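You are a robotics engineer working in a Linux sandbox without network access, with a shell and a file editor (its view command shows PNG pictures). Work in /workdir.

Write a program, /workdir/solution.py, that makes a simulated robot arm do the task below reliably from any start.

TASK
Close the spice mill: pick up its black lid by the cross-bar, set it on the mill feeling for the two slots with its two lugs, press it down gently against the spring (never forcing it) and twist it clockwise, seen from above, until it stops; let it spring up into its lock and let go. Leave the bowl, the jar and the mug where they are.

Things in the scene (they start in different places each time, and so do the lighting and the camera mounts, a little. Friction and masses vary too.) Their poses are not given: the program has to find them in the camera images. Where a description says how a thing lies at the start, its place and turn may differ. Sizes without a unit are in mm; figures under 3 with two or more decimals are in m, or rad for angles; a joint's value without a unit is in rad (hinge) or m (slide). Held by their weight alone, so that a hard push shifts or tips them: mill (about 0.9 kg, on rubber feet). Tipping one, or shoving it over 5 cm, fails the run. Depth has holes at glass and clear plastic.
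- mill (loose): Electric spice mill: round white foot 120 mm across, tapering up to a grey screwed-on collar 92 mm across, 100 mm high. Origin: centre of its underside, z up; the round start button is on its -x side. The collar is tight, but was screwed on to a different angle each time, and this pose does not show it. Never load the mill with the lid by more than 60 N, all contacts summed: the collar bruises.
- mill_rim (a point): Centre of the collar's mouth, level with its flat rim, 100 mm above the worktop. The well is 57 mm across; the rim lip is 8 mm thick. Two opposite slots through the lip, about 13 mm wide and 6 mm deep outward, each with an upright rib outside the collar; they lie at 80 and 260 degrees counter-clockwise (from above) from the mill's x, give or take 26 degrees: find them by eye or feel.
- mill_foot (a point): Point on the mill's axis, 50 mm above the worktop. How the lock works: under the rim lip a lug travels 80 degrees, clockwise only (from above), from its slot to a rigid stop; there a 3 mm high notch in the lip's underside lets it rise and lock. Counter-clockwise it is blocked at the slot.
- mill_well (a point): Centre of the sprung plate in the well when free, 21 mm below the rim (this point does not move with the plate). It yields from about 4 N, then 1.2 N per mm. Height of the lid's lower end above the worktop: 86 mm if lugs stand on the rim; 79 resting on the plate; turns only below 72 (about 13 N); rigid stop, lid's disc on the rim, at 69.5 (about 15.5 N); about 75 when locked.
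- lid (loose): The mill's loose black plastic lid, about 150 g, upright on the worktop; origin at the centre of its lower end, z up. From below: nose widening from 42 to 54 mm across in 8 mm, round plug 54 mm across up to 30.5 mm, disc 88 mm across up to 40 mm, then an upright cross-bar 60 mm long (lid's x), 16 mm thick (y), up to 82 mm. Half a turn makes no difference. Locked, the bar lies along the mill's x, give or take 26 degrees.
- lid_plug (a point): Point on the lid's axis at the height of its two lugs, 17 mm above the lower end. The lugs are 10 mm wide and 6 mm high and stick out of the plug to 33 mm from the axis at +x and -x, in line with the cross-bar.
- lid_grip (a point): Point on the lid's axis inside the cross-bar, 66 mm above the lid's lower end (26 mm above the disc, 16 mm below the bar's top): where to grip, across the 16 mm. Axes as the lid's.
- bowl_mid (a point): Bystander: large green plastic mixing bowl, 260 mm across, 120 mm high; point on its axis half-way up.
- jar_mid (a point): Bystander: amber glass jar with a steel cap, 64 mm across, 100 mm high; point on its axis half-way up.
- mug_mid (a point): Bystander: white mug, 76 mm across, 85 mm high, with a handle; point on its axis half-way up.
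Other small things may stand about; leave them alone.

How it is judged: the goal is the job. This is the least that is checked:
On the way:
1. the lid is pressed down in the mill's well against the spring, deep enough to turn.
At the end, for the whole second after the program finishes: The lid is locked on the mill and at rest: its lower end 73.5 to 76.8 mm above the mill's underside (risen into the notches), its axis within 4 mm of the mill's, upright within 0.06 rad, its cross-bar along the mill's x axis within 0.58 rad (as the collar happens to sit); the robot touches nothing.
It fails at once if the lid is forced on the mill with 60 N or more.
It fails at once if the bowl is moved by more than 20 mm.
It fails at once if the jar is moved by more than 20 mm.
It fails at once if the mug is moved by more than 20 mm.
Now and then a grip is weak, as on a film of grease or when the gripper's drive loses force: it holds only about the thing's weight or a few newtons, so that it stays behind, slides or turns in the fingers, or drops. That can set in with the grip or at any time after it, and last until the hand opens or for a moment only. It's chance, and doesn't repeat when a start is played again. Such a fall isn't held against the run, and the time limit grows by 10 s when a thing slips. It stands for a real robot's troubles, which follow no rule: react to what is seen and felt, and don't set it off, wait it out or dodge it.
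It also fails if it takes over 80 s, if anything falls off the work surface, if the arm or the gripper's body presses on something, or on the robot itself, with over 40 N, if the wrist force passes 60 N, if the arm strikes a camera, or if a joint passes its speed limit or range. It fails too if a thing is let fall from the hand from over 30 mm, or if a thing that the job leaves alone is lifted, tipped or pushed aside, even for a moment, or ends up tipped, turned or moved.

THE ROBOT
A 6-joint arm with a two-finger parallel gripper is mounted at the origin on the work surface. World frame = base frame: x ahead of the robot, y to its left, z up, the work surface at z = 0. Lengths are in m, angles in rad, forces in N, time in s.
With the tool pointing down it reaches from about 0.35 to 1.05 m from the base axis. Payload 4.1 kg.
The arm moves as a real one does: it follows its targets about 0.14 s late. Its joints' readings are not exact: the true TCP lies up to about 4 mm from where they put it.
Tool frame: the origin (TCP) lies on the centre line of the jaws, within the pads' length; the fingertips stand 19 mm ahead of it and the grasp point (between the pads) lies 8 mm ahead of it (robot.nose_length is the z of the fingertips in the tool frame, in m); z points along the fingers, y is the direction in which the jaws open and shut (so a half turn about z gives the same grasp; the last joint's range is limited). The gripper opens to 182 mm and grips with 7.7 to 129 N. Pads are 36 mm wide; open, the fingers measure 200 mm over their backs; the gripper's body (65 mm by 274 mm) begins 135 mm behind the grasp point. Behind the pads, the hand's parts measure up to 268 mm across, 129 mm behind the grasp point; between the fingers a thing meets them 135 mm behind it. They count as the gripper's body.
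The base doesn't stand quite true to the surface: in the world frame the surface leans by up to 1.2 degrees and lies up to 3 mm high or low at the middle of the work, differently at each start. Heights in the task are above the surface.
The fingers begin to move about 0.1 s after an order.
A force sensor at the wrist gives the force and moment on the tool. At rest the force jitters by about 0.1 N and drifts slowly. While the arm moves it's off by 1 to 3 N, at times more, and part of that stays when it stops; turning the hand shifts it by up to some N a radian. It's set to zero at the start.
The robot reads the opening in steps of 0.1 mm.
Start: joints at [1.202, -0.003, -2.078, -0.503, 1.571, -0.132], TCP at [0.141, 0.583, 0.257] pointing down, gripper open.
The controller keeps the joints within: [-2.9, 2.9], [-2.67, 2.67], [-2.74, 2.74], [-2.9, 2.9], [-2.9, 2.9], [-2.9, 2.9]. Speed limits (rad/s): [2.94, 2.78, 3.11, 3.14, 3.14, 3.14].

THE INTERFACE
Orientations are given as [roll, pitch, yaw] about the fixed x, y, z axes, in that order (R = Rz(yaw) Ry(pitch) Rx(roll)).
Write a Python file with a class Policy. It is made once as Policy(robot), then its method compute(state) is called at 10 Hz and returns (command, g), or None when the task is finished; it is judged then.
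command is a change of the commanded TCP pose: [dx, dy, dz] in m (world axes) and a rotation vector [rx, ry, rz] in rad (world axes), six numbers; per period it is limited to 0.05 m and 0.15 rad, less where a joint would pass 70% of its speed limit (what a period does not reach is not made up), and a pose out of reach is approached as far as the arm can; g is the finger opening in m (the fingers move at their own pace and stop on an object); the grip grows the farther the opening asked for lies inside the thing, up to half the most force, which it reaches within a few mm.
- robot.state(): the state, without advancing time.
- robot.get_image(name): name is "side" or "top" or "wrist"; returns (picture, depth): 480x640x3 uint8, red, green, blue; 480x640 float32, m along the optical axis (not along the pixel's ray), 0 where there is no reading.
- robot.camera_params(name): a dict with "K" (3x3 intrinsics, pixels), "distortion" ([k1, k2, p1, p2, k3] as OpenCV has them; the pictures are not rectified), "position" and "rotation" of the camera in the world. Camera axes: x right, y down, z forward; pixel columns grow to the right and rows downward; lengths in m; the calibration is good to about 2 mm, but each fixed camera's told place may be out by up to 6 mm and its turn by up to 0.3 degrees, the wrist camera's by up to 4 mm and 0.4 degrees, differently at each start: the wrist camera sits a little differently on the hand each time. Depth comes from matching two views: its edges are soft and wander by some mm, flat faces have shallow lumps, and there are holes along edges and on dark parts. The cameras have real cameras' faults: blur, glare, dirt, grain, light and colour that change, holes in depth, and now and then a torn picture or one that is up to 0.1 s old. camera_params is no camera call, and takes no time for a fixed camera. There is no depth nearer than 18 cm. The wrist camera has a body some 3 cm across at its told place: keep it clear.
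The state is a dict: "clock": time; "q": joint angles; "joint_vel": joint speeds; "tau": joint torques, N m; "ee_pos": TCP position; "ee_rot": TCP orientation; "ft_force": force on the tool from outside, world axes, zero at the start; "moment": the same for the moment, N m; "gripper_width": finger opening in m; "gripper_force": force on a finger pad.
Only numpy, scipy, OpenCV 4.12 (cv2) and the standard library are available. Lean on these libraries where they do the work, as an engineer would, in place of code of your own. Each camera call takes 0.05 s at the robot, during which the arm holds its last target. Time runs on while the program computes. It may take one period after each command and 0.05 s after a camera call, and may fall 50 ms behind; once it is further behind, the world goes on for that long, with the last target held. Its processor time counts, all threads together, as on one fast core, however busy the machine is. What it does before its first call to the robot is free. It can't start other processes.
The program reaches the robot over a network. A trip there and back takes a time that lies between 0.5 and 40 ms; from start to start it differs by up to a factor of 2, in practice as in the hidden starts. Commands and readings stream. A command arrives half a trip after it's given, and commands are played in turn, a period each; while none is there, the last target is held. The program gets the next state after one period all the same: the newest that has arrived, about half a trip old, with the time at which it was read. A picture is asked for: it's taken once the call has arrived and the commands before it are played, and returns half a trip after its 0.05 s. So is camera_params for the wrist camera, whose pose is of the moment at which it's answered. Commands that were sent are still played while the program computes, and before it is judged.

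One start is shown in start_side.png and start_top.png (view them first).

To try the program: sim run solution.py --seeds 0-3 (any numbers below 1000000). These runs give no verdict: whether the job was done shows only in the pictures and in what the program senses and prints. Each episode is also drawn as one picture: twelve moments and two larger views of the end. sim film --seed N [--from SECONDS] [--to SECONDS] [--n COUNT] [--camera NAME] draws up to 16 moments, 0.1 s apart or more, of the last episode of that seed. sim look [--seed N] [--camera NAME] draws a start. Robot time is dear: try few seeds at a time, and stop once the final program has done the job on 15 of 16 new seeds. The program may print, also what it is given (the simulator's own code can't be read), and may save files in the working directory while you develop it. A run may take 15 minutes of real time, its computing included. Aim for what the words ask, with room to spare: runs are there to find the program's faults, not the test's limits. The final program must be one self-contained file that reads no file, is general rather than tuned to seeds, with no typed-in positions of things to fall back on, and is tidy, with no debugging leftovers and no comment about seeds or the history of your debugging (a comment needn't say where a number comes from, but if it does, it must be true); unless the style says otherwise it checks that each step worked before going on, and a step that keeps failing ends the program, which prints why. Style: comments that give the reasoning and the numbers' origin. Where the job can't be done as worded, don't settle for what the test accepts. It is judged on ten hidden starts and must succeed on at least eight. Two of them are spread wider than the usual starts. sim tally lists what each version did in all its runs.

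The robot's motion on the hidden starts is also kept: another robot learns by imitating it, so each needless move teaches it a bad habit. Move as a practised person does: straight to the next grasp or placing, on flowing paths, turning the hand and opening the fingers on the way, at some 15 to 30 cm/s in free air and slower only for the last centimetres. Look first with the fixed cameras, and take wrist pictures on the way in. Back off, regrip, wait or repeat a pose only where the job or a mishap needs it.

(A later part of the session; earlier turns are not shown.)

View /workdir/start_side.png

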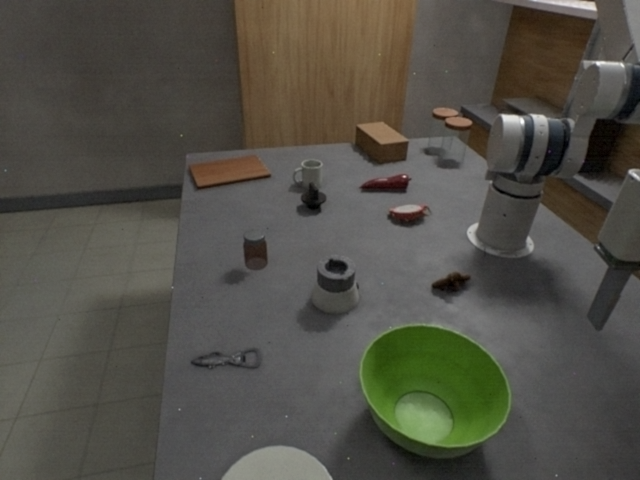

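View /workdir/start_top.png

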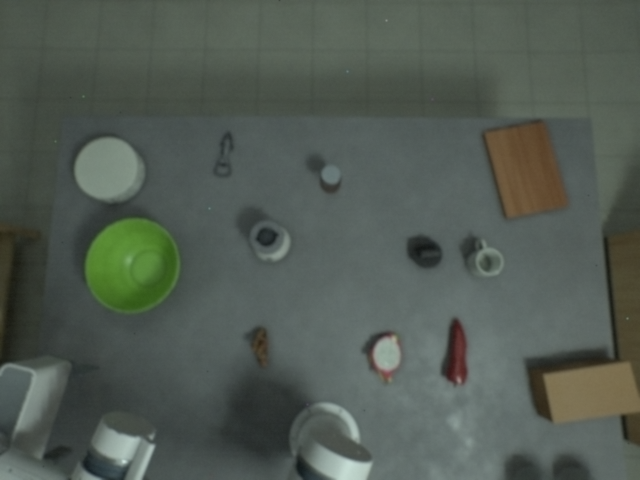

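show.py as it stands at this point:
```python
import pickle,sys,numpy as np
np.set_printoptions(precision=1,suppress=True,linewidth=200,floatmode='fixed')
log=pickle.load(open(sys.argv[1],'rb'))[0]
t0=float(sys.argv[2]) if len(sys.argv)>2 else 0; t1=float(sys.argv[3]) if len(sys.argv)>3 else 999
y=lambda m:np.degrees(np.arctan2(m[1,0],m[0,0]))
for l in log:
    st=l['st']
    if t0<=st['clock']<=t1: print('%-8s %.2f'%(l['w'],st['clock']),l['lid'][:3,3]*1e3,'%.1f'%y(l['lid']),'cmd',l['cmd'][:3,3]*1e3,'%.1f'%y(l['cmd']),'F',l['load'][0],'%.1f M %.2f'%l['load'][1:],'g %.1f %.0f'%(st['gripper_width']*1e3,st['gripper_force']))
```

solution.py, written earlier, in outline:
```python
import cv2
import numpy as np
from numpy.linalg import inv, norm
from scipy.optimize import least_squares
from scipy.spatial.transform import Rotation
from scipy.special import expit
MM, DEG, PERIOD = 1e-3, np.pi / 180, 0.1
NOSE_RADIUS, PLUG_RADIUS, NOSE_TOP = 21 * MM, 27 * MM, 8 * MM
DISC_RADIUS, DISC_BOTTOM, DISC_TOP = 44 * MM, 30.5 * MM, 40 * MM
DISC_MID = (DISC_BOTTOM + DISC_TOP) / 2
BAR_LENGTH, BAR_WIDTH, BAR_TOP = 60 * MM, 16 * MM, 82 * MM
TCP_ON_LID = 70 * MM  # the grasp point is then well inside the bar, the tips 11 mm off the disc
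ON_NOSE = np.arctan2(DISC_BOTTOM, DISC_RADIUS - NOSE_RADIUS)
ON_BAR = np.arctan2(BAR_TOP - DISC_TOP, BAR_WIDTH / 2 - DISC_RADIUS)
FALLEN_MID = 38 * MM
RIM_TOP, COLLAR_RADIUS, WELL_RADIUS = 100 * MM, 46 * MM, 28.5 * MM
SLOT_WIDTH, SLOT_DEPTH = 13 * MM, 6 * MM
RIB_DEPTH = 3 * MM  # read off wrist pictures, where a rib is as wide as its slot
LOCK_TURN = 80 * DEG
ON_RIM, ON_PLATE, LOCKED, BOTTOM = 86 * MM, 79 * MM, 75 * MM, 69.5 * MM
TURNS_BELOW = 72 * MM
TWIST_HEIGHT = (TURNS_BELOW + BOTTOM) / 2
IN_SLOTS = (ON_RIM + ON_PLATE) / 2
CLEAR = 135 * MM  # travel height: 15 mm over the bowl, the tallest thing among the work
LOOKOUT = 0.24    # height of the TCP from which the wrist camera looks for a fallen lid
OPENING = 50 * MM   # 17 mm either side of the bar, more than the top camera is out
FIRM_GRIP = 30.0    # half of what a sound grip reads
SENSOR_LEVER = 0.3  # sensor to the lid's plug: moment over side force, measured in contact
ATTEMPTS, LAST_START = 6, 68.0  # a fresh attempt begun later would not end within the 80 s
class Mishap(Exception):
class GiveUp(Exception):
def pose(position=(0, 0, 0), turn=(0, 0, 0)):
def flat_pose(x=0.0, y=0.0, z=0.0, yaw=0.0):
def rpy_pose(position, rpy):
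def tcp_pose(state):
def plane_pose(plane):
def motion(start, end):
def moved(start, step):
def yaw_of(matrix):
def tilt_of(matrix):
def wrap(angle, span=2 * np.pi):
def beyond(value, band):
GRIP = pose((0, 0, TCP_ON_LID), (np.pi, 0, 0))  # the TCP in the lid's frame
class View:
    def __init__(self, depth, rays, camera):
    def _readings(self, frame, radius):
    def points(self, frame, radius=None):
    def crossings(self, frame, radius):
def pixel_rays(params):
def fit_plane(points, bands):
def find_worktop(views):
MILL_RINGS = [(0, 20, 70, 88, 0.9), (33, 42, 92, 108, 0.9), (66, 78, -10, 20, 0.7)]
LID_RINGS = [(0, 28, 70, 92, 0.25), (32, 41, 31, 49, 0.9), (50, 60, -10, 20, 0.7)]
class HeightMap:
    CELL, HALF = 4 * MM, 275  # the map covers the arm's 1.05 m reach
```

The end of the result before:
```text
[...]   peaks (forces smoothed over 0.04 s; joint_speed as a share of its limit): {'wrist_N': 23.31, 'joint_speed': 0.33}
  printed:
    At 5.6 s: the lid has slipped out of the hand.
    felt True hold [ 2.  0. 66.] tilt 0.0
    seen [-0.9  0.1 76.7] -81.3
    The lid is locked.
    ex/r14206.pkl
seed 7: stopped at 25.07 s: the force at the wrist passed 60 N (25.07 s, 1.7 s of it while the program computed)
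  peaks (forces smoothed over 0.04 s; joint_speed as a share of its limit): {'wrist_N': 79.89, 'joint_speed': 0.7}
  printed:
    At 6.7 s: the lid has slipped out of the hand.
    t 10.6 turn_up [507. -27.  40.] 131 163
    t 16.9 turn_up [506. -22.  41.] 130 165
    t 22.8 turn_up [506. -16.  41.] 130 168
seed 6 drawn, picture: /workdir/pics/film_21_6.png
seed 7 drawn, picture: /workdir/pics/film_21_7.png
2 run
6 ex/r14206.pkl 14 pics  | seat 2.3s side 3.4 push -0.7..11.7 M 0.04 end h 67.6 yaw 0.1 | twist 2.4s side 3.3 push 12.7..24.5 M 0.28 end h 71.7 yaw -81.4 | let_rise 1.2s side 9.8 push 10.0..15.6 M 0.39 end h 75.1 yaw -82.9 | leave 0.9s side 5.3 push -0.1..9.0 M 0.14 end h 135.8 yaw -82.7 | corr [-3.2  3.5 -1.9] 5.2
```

```bash
cd /workdir; sim film --seed 7 --from 11 --to 25 --n 16; ls -t ex | head -3; python3 show.py ex/r14206.pkl 11 17
```

View /workdir/pics/film_21_7.png

```text
picture: /workdir/pics/part_0_7.png
r14206.pkl
r14207.pkl
r11790.pkl
carry    11.06 [ 53.7  38.4 128.1] -5.1 cmd [ 11.1   8.1 130.3] -1.5 F [0.9 0.5] -3.3 M -0.03 g 15.9 16
carry    11.16 [ 38.0  26.8 127.9] -3.1 cmd [  3.0   2.2 129.3] -0.4 F [1.0 0.3] -2.9 M -0.02 g 15.9 16
carry    11.26 [ 24.9  17.1 127.7] -1.4 cmd [  0.0  -0.0 126.6] -0.0 F [1.1 0.3] -3.9 M 0.01 g 15.9 16
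carry    11.36 [ 15.6  10.8 126.5] -0.2 cmd [  0.0  -0.0 122.7] -0.0 F [1.1 0.3] -3.2 M -0.02 g 15.9 16
carry    11.46 [  9.6   7.1 124.4] 0.3 cmd [  0.0  -0.0 118.1] -0.0 F [1.0 0.5] -2.8 M 0.00 g 15.9 16
carry    11.56 [  7.6   3.5 120.2] 0.3 cmd [  1.8  -0.0 110.8] -0.0 F [0.8 0.6] -3.5 M 0.00 g 15.9 16
carry    11.72 [  4.7  -0.6 117.6] 0.1 cmd [  1.9  -0.0 106.2] -0.0 F [0.8 0.6] -3.2 M -0.01 g 15.9 16
carry    11.87 [  5.8  -8.3 117.7] -5.2 cmd [  4.0  -3.3 104.3] -4.4 F [0.9 0.6] -2.9 M -0.04 g 15.9 16
carry    12.02 [  5.7  -6.2 111.1] -5.1 cmd [  2.4  -2.0 101.8] -2.6 F [0.8 0.6] -3.4 M 0.02 g 15.9 16
carry    12.12 [  5.2  -4.7 107.0] -4.4 cmd [  0.7  -0.6 100.9] -0.8 F [0.9 0.7] -3.4 M -0.03 g 15.9 16
seat     12.22 [  4.0  -2.8 103.6] -2.9 cmd [-0.0  0.0 98.0] -0.0 F [-0.1  0.1] -0.4 M 0.01 g 15.9 16
seat     12.32 [  2.5  -1.5 101.8] -1.4 cmd [-0.0  0.0 95.0] -0.0 F [-0.1 -0.1] 0.1 M 0.00 g 15.9 16
seat     12.42 [  1.4  -1.0 100.0] -0.5 cmd [ 0.0 -0.0 92.0] -0.0 F [-0.1 -0.0] 0.1 M 0.01 g 15.9 16
seat     12.52 [ 1.1 -0.6 97.0] -0.1 cmd [ 0.0 -0.0 89.5] -0.0 F [-0.0 -0.0] -0.4 M 0.01 g 15.9 16
seat     12.62 [ 0.5 -0.2 93.6] -0.0 cmd [ 0.0 -0.0 87.5] -0.0 F [-0.1 -0.1] -0.3 M 0.01 g 15.9 16
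seat     12.72 [ 0.6  0.0 90.7] -0.0 cmd [ 0.0 -0.0 86.0] -0.0 F [-0.1 -0.0] -0.7 M 0.02 g 15.9 16
seat     12.82 [ 0.6  0.0 88.6] -0.0 cmd [ 0.0  0.0 84.6] -0.0 F [-0.0  0.0] -0.4 M -0.00 g 15.9 16
seat     12.92 [ 0.5 -0.1 87.1] -0.0 cmd [ 0.0  0.0 83.2] -0.0 F [-0.5  0.1] -0.0 M 0.00 g 15.9 16
seat     13.02 [ 0.6 -0.0 85.7] -0.0 cmd [-0.0  0.0 81.8] -0.0 F [-1.1  0.2] -0.4 M -0.02 g 15.9 16
seat     13.12 [ 0.6 -0.0 84.3] -0.0 cmd [-0.0  0.1 80.4] -0.0 F [-1.4  0.2] -0.1 M -0.03 g 15.9 16
seat     13.22 [ 0.6  0.0 82.9] -0.0 cmd [-0.0  0.2 79.0] -0.0 F [-1.6  0.3] -0.0 M -0.03 g 15.9 16
seat     13.32 [ 0.6  0.1 81.5] -0.0 cmd [-0.0  0.3 77.6] -0.0 F [-1.6  0.2] -0.3 M -0.04 g 15.9 16
seat     13.42 [ 0.6 -0.0 80.2] -0.0 cmd [-0.1  0.5 76.2] -0.0 F [-2.8  0.5] 2.2 M -0.03 g 15.9 16
seat     13.52 [ 0.6 -0.0 78.9] -0.0 cmd [-0.1  0.6 74.8] -0.0 F [-2.3  0.5] 2.0 M -0.03 g 15.9 16
seat     13.62 [ 0.6  0.0 77.6] -0.0 cmd [-0.1  0.7 73.4] -0.0 F [-1.4  0.3] 2.3 M -0.03 g 15.9 16
seat     13.72 [ 0.6  0.1 76.2] -0.0 cmd [-0.1  0.7 72.0] -0.0 F [-0.7  0.1] 2.3 M -0.02 g 15.9 16
seat     13.82 [ 0.6  0.2 74.8] 0.1 cmd [-0.1  0.7 70.6] -0.0 F [-0.3  0.0] 2.9 M -0.01 g 15.9 16
seat     13.92 [ 0.6  0.2 73.4] 0.1 cmd [-0.1  0.8 69.2] -0.0 F [-1.1  0.5] 4.7 M 0.01 g 15.7 65
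seat     14.02 [ 0.6  0.2 72.1] 0.1 cmd [-0.1  0.9 67.8] -0.0 F [-1.7  0.6] 6.2 M 0.01 g 15.7 65
seat     14.12 [ 0.6  0.1 70.8] 0.1 cmd [-0.2  1.0 66.6] -0.0 F [-2.4  0.9] 8.4 M 0.01 g 15.7 65
seat     14.22 [ 0.6  0.1 69.5] 0.1 cmd [-0.2  1.3 65.7] -0.0 F [-3.0  1.1] 9.8 M 0.00 g 15.7 65
seat     14.32 [ 0.6  0.1 68.4] 0.1 cmd [-0.1  1.5 65.0] -0.0 F [-3.2  1.2] 10.9 M -0.01 g 15.7 65
seat     14.42 [ 0.6  0.1 67.6] 0.1 cmd [-0.2  1.8 64.5] -0.0 F [-3.1  1.0] 11.7 M 0.02 g 15.7 65
twist    14.52 [ 0.7  0.1 73.4] -0.0 cmd [-0.1  2.0 70.3] -1.3 F [-2.7  0.9] 12.7 M -0.02 g 15.7 65
twist    14.68 [ 0.7  0.1 72.9] -0.0 cmd [-0.2  2.1 69.8] -3.7 F [-2.4  0.8] 13.3 M 0.00 g 15.7 65
twist    14.78 [ 0.6  0.0 72.7] -0.9 cmd [-0.2  2.2 69.3] -7.3 F [-1.3  0.2] 13.2 M 0.04 g 15.7 65
twist    14.88 [ 0.6 -0.1 72.5] -2.9 cmd [-0.2  2.2 68.8] -12.1 F [-0.7 -0.1] 13.5 M 0.06 g 15.7 65
twist    14.97 [ 0.6 -0.2 72.1] -6.2 cmd [-0.2  2.2 68.4] -18.1 F [-0.5 -0.1] 14.0 M 0.07 g 15.7 65
twist    15.07 [ 0.6 -0.3 71.7] -10.6 cmd [-0.2  2.2 68.1] -24.1 F [-0.5 -0.1] 14.6 M 0.03 g 15.7 65
twist    15.18 [ 0.6 -0.3 71.3] -16.1 cmd [-0.2  2.2 68.0] -30.1 F [-0.5 -0.2] 14.9 M 0.08 g 15.7 64
twist    15.28 [ 0.5 -0.7 71.3] -21.9 cmd [-0.2  2.2 67.8] -36.1 F [-1.1 -0.6] 17.0 M 0.07 g 15.7 65
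twist    15.38 [ 0.1 -0.9 71.3] -27.9 cmd [-0.2  2.2 67.6] -42.1 F [-0.9 -0.2] 18.2 M 0.11 g 15.7 65
twist    15.47 [-0.3 -1.0 71.3] -33.9 cmd [-0.2  2.3 67.9] -48.1 F [-1.5 -0.5] 19.8 M 0.12 g 15.7 65
twist    15.57 [-0.5 -1.2 71.2] -39.9 cmd [-0.2  2.4 68.4] -54.1 F [-1.7 -0.8] 21.4 M 0.12 g 15.7 65
twist    15.68 [-0.8 -1.3 71.2] -45.9 cmd [-0.3  2.5 69.0] -60.1 F [-1.6 -1.1] 23.7 M 0.18 g 15.7 65
twist    15.78 [-1.0 -1.4 71.2] -51.9 cmd [-0.3  2.6 69.8] -66.0 F [-1.5 -1.1] 24.5 M 0.18 g 15.7 65
twist    15.88 [-1.1 -1.5 71.2] -57.9 cmd [-0.3  2.6 70.5] -70.3 F [-1.4 -0.5] 23.8 M 0.18 g 15.7 65
twist    15.97 [-1.3 -1.6 71.2] -63.6 cmd [-0.3  2.7 71.2] -73.4 F [-0.9  0.0] 24.3 M 0.20 g 15.7 64
twist    16.07 [-1.4 -1.6 71.3] -68.3 cmd [-0.3  2.7 71.3] -75.6 F [-0.7  0.4] 15.2 M 0.08 g 15.7 64
twist    16.18 [-1.5 -1.9 71.9] -71.8 cmd [-0.1  2.8 71.3] -77.2 F [-1.2  3.1] 14.0 M 0.15 g 15.7 65
twist    16.27 [-1.6 -1.7 72.1] -74.4 cmd [-0.0  2.8 71.2] -78.3 F [0.2 1.7] 13.4 M 0.12 g 15.7 65
twist    16.38 [-1.6 -1.7 72.2] -76.2 cmd [ 0.1  2.8 71.0] -79.2 F [-0.1  1.5] 13.8 M 0.12 g 15.7 65
twist    16.48 [-1.7 -1.7 72.2] -77.6 cmd [ 0.1  2.8 70.9] -80.1 F [-0.3  1.3] 13.9 M 0.11 g 15.7 65
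twist    16.57 [-1.7 -1.8 72.2] -78.6 cmd [ 0.2  2.8 70.8] -81.0 F [-0.4  1.7] 13.4 M 0.12 g 15.7 65
twist    16.68 [-1.7 -1.7 72.1] -79.6 cmd [ 0.3  2.7 70.7] -81.9 F [1.7 0.9] 14.2 M 0.13 g 15.7 64
twist    16.77 [-1.7 -1.2 71.8] -80.5 cmd [ 0.3  2.6 70.7] -82.8 F [2.0 0.1] 14.2 M 0.17 g 15.7 65
twist    16.88 [-1.6 -1.1 71.7] -81.4 cmd [ 0.5  2.6 70.7] -83.7 F [1.3 3.0] 15.2 M 0.28 g 15.7 65
let_rise 16.98 [-1.5 -1.2 71.7] -82.3 cmd [ 1.1  2.5 71.9] -83.3 F [2.1 6.4] 15.2 M 0.39 g 15.7 65
```

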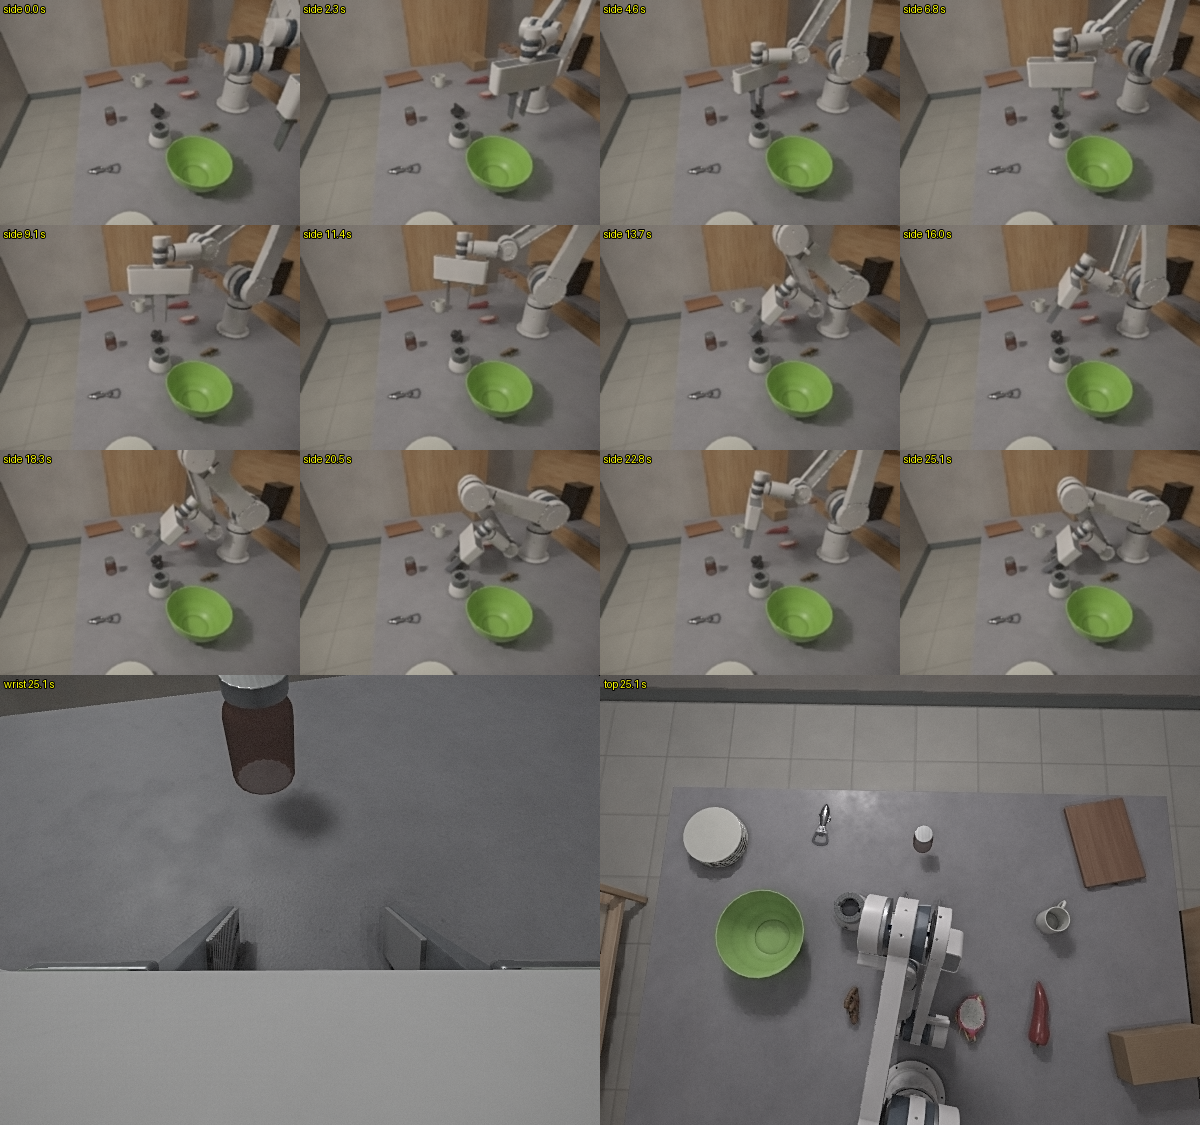

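```bash
cd /workdir; cat > kin.py <<'E'
from solution import *
import pickle,glob
np.set_printoptions(precision=3,suppress=True,linewidth=200)
log=pickle.load(open('ex/r14207.pkl','rb'))[0]
for l in log[95:200:3]: s=l['st']; print(round(s['clock'],1),s['q'],s['ee_pos'],((l['lid']-l['cmd'])[:3,3]*1e3).round(),s['ft_force'].round(1),s['gripper_width'])
D=[l['st'] for f in ['ex/r14207.pkl','ex/r14206.pkl','ex/r10652.pkl'] for l in pickle.load(open(f,'rb'))[0][::3]]
def chain(x,q):
    d1,a2,a3,a4,dy,d6,o2,o3,o4,a1,oy=x
    T=pose((0,0,d1),(0,0,q[0]))@pose((a1,0,0)); J=[T]
    T=T@pose(turn=(0,sg[0]*q[1]+o2,0))@pose((a2,0,0)); J+=[T]
    T=T@pose(turn=(0,sg[1]*q[2]+o3,0))@pose((a3,0,0)); J+=[T]
    T=T@pose(turn=(0,sg[2]*q[3]+o4,0))@pose((a4,dy,0)); J+=[T]
    T=T@pose(turn=(sg[3]*(q[4]-np.pi/2),0,0))@pose((0,0,-d6))@pose(turn=(0,0,-q[5]))@pose(turn=(np.pi,0,0)); J+=[T]
    return J
import itertools
best=None
for sg in [(a,b,b2,c) for a in (1,-1) for b in (1,-1) for b2 in (1,-1) for c in (1,-1)]:
    if sg[0]*-.003+sg[1]*-2.078+sg[2]*-.503==0: continue
    r=least_squares(lambda x:np.concatenate([motion(chain(x,s['q'])[-1],tcp_pose(s)) for s in D[::5]]),[.3,.5,.4,.2,.08,.35,-1.57,0,0,0,0],max_nfev=20)
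    if best is None or r.cost<best[0]: best=(r.cost,sg,r.x)
print(best); sg=best[1]
pickle.dump(best,open('kin.pkl','wb'))
q0=D[40]['q']
for r in (.42,.5,.6,.7):
  for name,rv in [('out15',(0,-15,0)),('out25',(0,-25,0)),('out39',(0,-39,0)),('in40',(0,40,0)),('in55',(0,55,0)),('tan40',(40,0,0)),('tan-40',(-40,0,0))]:
    G=pose((r,0,.045),np.array(rv)*DEG)@pose(turn=(np.pi,0,0))
    s=least_squares(lambda q:motion(chain(best[2],q)[-1],G),q0); print(r,name,s.x,'%.4f'%s.cost,[J[:3,3] for J in chain(best[2],s.x)[2:4]])
E
python3 kin.py
```

```text
10.6 [-0.329 -0.249 -2.339 -0.524  1.59  -1.613] [ 0.485 -0.077  0.239] [-0.  0.  1.] [-0.1  0.  -0.1] 0.04998
11.1 [-0.333 -0.251 -2.352 -0.539  1.602 -1.588] [ 0.484 -0.075  0.236] [-4.  5.  4.] [0.4 0.1 0.1] 0.089229
11.4 [-0.354 -0.264 -2.419 -0.652  1.652 -1.452] [ 0.487 -0.07   0.229] [-8.  6.  8.] [-0.2 -0.1 -0.4] 0.103929
11.7 [-0.377 -0.267 -2.538 -0.877  1.716 -1.214] [ 0.49  -0.063  0.22 ] [-9.  6. 12.] [-0.2 -1.   0.6] 0.104076
12.0 [-0.382 -0.186 -2.679 -1.25   1.753 -0.894] [ 0.494 -0.056  0.207] [-9.  5. 14.] [0.3 0.2 0.4] 0.104076
12.3 [-0.343  0.055 -2.739 -1.694  1.728 -0.521] [ 0.514 -0.051  0.198] [ -5. -14.  17.] [ 0.1 -1.3  0.6] 0.104076
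12.6 [-0.266  0.333 -2.739 -2.085  1.637 -0.18 ] [ 0.532 -0.043  0.185] [  1. -31.  14.] [-0.7 -1.5 -0.1] 0.103929
12.9 [-0.204  0.514 -2.739 -2.325  1.549  0.046] [ 0.532 -0.036  0.174] [  3. -31.  14.] [-1.4 -0.3  0.2] 0.103929
13.2 [-0.182  0.624 -2.736 -2.442  1.519  0.112] [ 0.529 -0.033  0.159] [  4. -28.  28.] [-0.8 -1.1  0.5] 0.103929
13.5 [-0.18   0.782 -2.708 -2.573  1.517  0.116] [ 0.53  -0.033  0.129] [  4. -28.  35.] [-0.6 -1.2 -0.1] 0.103929
13.8 [-0.179  0.951 -2.662 -2.693  1.516  0.118] [ 0.53  -0.032  0.092] [  4. -28.  30.] [-0.8 -1.1  0.3] 0.103929
14.1 [-0.177  1.068 -2.618 -2.766  1.514  0.119] [ 0.531 -0.032  0.062] [  3. -28.  15.] [-1.4 -1.5 -0.4] 0.103929
14.4 [-0.166  1.106 -2.595 -2.789  1.507  0.12 ] [ 0.534 -0.029  0.053] [  7. -31.   6.] [-0.9 -1.4 -0.2] 0.088494
14.7 [-0.164  1.107 -2.593 -2.79   1.505  0.121] [ 0.535 -0.028  0.053] [  8. -32.   7.] [-1.3 -1.7  0.2] 0.068061
15.0 [-0.163  1.108 -2.593 -2.79   1.504  0.121] [ 0.535 -0.028  0.053] [  8. -32.   6.] [-1.  -1.7  0. ] 0.100842
15.3 [-0.163  1.1   -2.593 -2.788  1.504  0.122] [ 0.536 -0.029  0.056] [  8. -34. -26.] [-0.9 -1.5 -0.6] 0.103929
15.6 [-0.163  0.908 -2.659 -2.659  1.504  0.122] [ 0.538 -0.029  0.103] [  9. -36. -53.] [-2.  -1.5 -0.7] 0.103929
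15.9 [-0.163  0.456 -2.716 -2.207  1.507  0.122] [ 0.539 -0.028  0.171] [ 11. -50. -44.] [ 0.9 -0.4  2.8] 0.103929
16.2 [-0.177  0.052 -2.638 -1.556  1.533  0.114] [ 0.54  -0.028  0.201] [ 12. -62. -33.] [-1.5 -0.8  1.1] 0.103929
16.5 [-0.194 -0.089 -2.458 -1.015  1.562  0.102] [ 0.544 -0.029  0.211] [ 12. -57. -27.] [ 0.4 -1.9  1. ] 0.103929
17.2 [-0.21  -0.094 -2.415 -0.907  1.577  0.094] [ 0.542 -0.033  0.209] [  8. -48. -23.] [-0.6 -1.2 -0.3] 0.103929
17.5 [-0.21  -0.053 -2.502 -1.168  1.577  0.094] [ 0.552 -0.035  0.21 ] [  7. -52.   3.] [-0.4 -0.8  0.6] 0.103929
17.8 [-0.203  0.219 -2.651 -1.791  1.561  0.092] [ 0.552 -0.036  0.182] [  4. -49.   1.] [-1.2 -1.  -0.7] 0.103929
18.1 [-0.189  0.653 -2.684 -2.435  1.542  0.086] [ 0.552 -0.034  0.155] [  4. -52.  -4.] [-1.3 -0.5 -0.7] 0.103929
18.4 [-0.183  0.903 -2.656 -2.72   1.534  0.084] [ 0.546 -0.032  0.128] [  4. -49.  -0.] [-1.2 -1.3  0.4] 0.103929
18.7 [-0.181  1.027 -2.612 -2.811  1.532  0.084] [ 0.548 -0.032  0.101] [  4. -51.  11.] [-1.1 -1.4 -0.2] 0.103929
19.0 [-0.179  1.159 -2.552 -2.88   1.531  0.084] [ 0.548 -0.031  0.063] [  4. -51.   5.] [-0.9 -1.4 -0.3] 0.103929
19.3 [-0.166  1.233 -2.498 -2.896  1.52   0.088] [ 0.553 -0.028  0.035] [  8. -54.  -9.] [-0.6 -0.9  0.2] 0.103929
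19.6 [-0.159  1.255 -2.482 -2.899  1.515  0.091] [ 0.554 -0.026  0.027] [ 10. -54. -18.] [-1.8 -1.6  0.6] 0.088494
19.9 [-0.158  1.255 -2.481 -2.899  1.515  0.091] [ 0.554 -0.026  0.027] [ 10. -54. -18.] [-1.3 -1.4  0. ] 0.068061
20.2 [-0.158  1.256 -2.481 -2.9    1.515  0.092] [ 0.553 -0.025  0.027] [ 10. -54. -18.] [-0.4  1.6  3. ] 0.100842
20.5 [-0.158  1.25  -2.482 -2.9    1.515  0.092] [ 0.555 -0.026  0.029] [ 11. -56. -50.] [-2.1 -1.2  0.1] 0.103929
20.8 [-0.158  1.093 -2.561 -2.821  1.515  0.092] [ 0.556 -0.026  0.077] [ 12. -59. -76.] [-0.2 -0.5  0.7] 0.103929
21.1 [-0.158  0.695 -2.663 -2.453  1.516  0.092] [ 0.557 -0.026  0.144] [ 13. -71. -69.] [-0.4 -1.2  0.5] 0.103929
21.4 [-0.168  0.242 -2.64  -1.807  1.537  0.088] [ 0.557 -0.025  0.18 ] [ 15. -83. -52.] [-1.5 -1.3  0.7] 0.103929
(np.float64(9.534735617689363e-11), (1, -1, 1, 1), array([ 0.312,  0.448,  0.427,  0.223,  0.079,  0.297, -1.571, -0.   ,  0.   , -0.   ,  0.   ]))
0.42 out15 [-0.231  0.612 -2.861 -2.158  1.63  -0.224] 0.0000 [array([ 0.115, -0.027,  0.275]), array([ 0.343, -0.   ,  0.331])]
0.42 out25 [-0.27   1.15  -2.87  -2.872  1.684 -0.246] 0.0000 [array([ 0.078, -0.022,  0.222]), array([ 0.295, -0.   ,  0.314])]
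0.42 out39 [-0.344  1.649 -2.739 -3.469  1.785 -0.271] 0.0000 [array([ 0.04 , -0.014,  0.14 ]), array([ 0.233, -0.   ,  0.275])]
0.42 in40 [-0.129  0.344 -2.072 -0.151  1.488 -0.099] 0.0000 [array([ 0.431, -0.056,  0.415]), array([0.611, 0.   , 0.272])]
0.42 in55 [ -0.119   8.573  -4.462 -10.507   1.473  -0.068] 0.0000 [array([ 0.526, -0.063,  0.397]), array([ 0.663, -0.   ,  0.215])]
0.42 tan40 [-0.598 -3.738 -3.741  2.009  2.131 -0.726] 0.0000 [array([ 0.209, -0.142,  0.367]), array([ 0.42 , -0.191,  0.272])]
0.42 tan-40 [ 0.255  0.333 -2.596 -1.15   0.899  0.327] 0.0000 [array([0.229, 0.06 , 0.318]), array([0.42 , 0.191, 0.272])]
0.5 out15 [-0.187  0.52  -2.674 -1.88   1.619 -0.181] 0.0000 [array([ 0.197, -0.037,  0.275]), array([0.423, 0.   , 0.331])]
0.5 out25 [-0.212  0.832 -2.714 -2.402  1.66  -0.192] 0.0000 [array([ 0.16 , -0.034,  0.221]), array([ 0.375, -0.   ,  0.314])]
0.5 out39 [-0.254  1.281 -2.646 -3.021  1.73  -0.199] 0.0000 [array([ 0.124, -0.032,  0.138]), array([0.313, 0.   , 0.275])]
0.5 in40 [-0.114  2.267 -4.429 -4.43   1.497 -0.088] 0.0000 [array([ 0.512, -0.059,  0.415]), array([0.691, 0.   , 0.272])]
0.5 in55 [-0.106  0.667 -1.578  0.283  1.484 -0.061] 0.0000 [array([ 0.607, -0.065,  0.397]), array([0.743, 0.   , 0.215])]
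0.5 tan40 [-0.512  0.304 -2.378 -0.722  2.166 -0.633] 0.0000 [array([ 0.282, -0.158,  0.357]), array([ 0.5  , -0.191,  0.272])]
0.5 tan-40 [ 0.217  0.427 -2.419 -1.096  0.892  0.28 ] 0.0000 [array([0.303, 0.067, 0.312]), array([0.5  , 0.191, 0.272])]
0.6 out15 [-0.151  0.544 -2.433 -1.665  1.61  -0.146] 0.0000 [array([ 0.299, -0.045,  0.274]), array([0.523, 0.   , 0.331])]
0.6 out25 [-0.167  0.729 -2.49  -2.079  1.641 -0.151] 0.0000 [array([ 0.262, -0.044,  0.221]), array([0.475, 0.   , 0.314])]
0.6 out39 [-0.192  1.054 -2.468 -2.623  1.691 -0.15 ] 0.0000 [array([ 0.227, -0.044,  0.137]), array([0.413, 0.   , 0.275])]
0.6 in40 [-0.1    0.653 -1.553  0.061  1.507 -0.076] 0.0000 [array([ 0.613, -0.061,  0.415]), array([0.791, 0.   , 0.272])]
0.6 in55 [-0.094  0.857 -1.224  0.449  1.494 -0.054] 0.0000 [array([ 0.708, -0.066,  0.397]), array([0.843, 0.   , 0.215])]
0.6 tan40 [-0.433  0.458 -2.152 -0.7    2.194 -0.543] 0.0000 [array([ 0.376, -0.174,  0.346]), array([ 0.6  , -0.191,  0.272])]
0.6 tan-40 [ 0.182  0.542 -2.182 -1.002  0.886  0.236] 0.0000 [array([0.398, 0.073, 0.306]), array([0.6  , 0.191, 0.272])]
0.7 out15 [-0.127  0.62  -2.181 -1.49   1.603 -0.122] 0.0000 [array([ 0.4  , -0.051,  0.274]), array([0.623, 0.   , 0.331])]
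0.7 out25 [-0.137  0.742 -2.249 -1.853  1.629 -0.125] 0.0000 [array([ 0.364, -0.05 ,  0.22 ]), array([0.575, 0.   , 0.314])]
0.7 out39 [-0.154  0.981 -2.253 -2.337  1.667 -0.12 ] 0.0000 [array([ 0.329, -0.051,  0.136]), array([ 0.513, -0.   ,  0.275])]
0.7 in40 [-0.088  0.847 -1.194  0.226  1.514 -0.068] 0.0000 [array([ 0.713, -0.063,  0.415]), array([0.891, 0.   , 0.272])]
0.7 in55 [-0.084  1.107 -0.737  0.685  1.502 -0.048] 0.0000 [array([ 0.809, -0.068,  0.397]), array([0.943, 0.   , 0.215])]
0.7 tan40 [-0.375  0.604 -1.901 -0.636  2.212 -0.474] 0.0000 [array([ 0.473, -0.186,  0.338]), array([ 0.7  , -0.191,  0.272])]
0.7 tan-40 [ 0.157  0.665 -1.924 -0.888  0.883  0.204] 0.0000 [array([0.494, 0.078, 0.301]), array([0.7  , 0.191, 0.272])]
```

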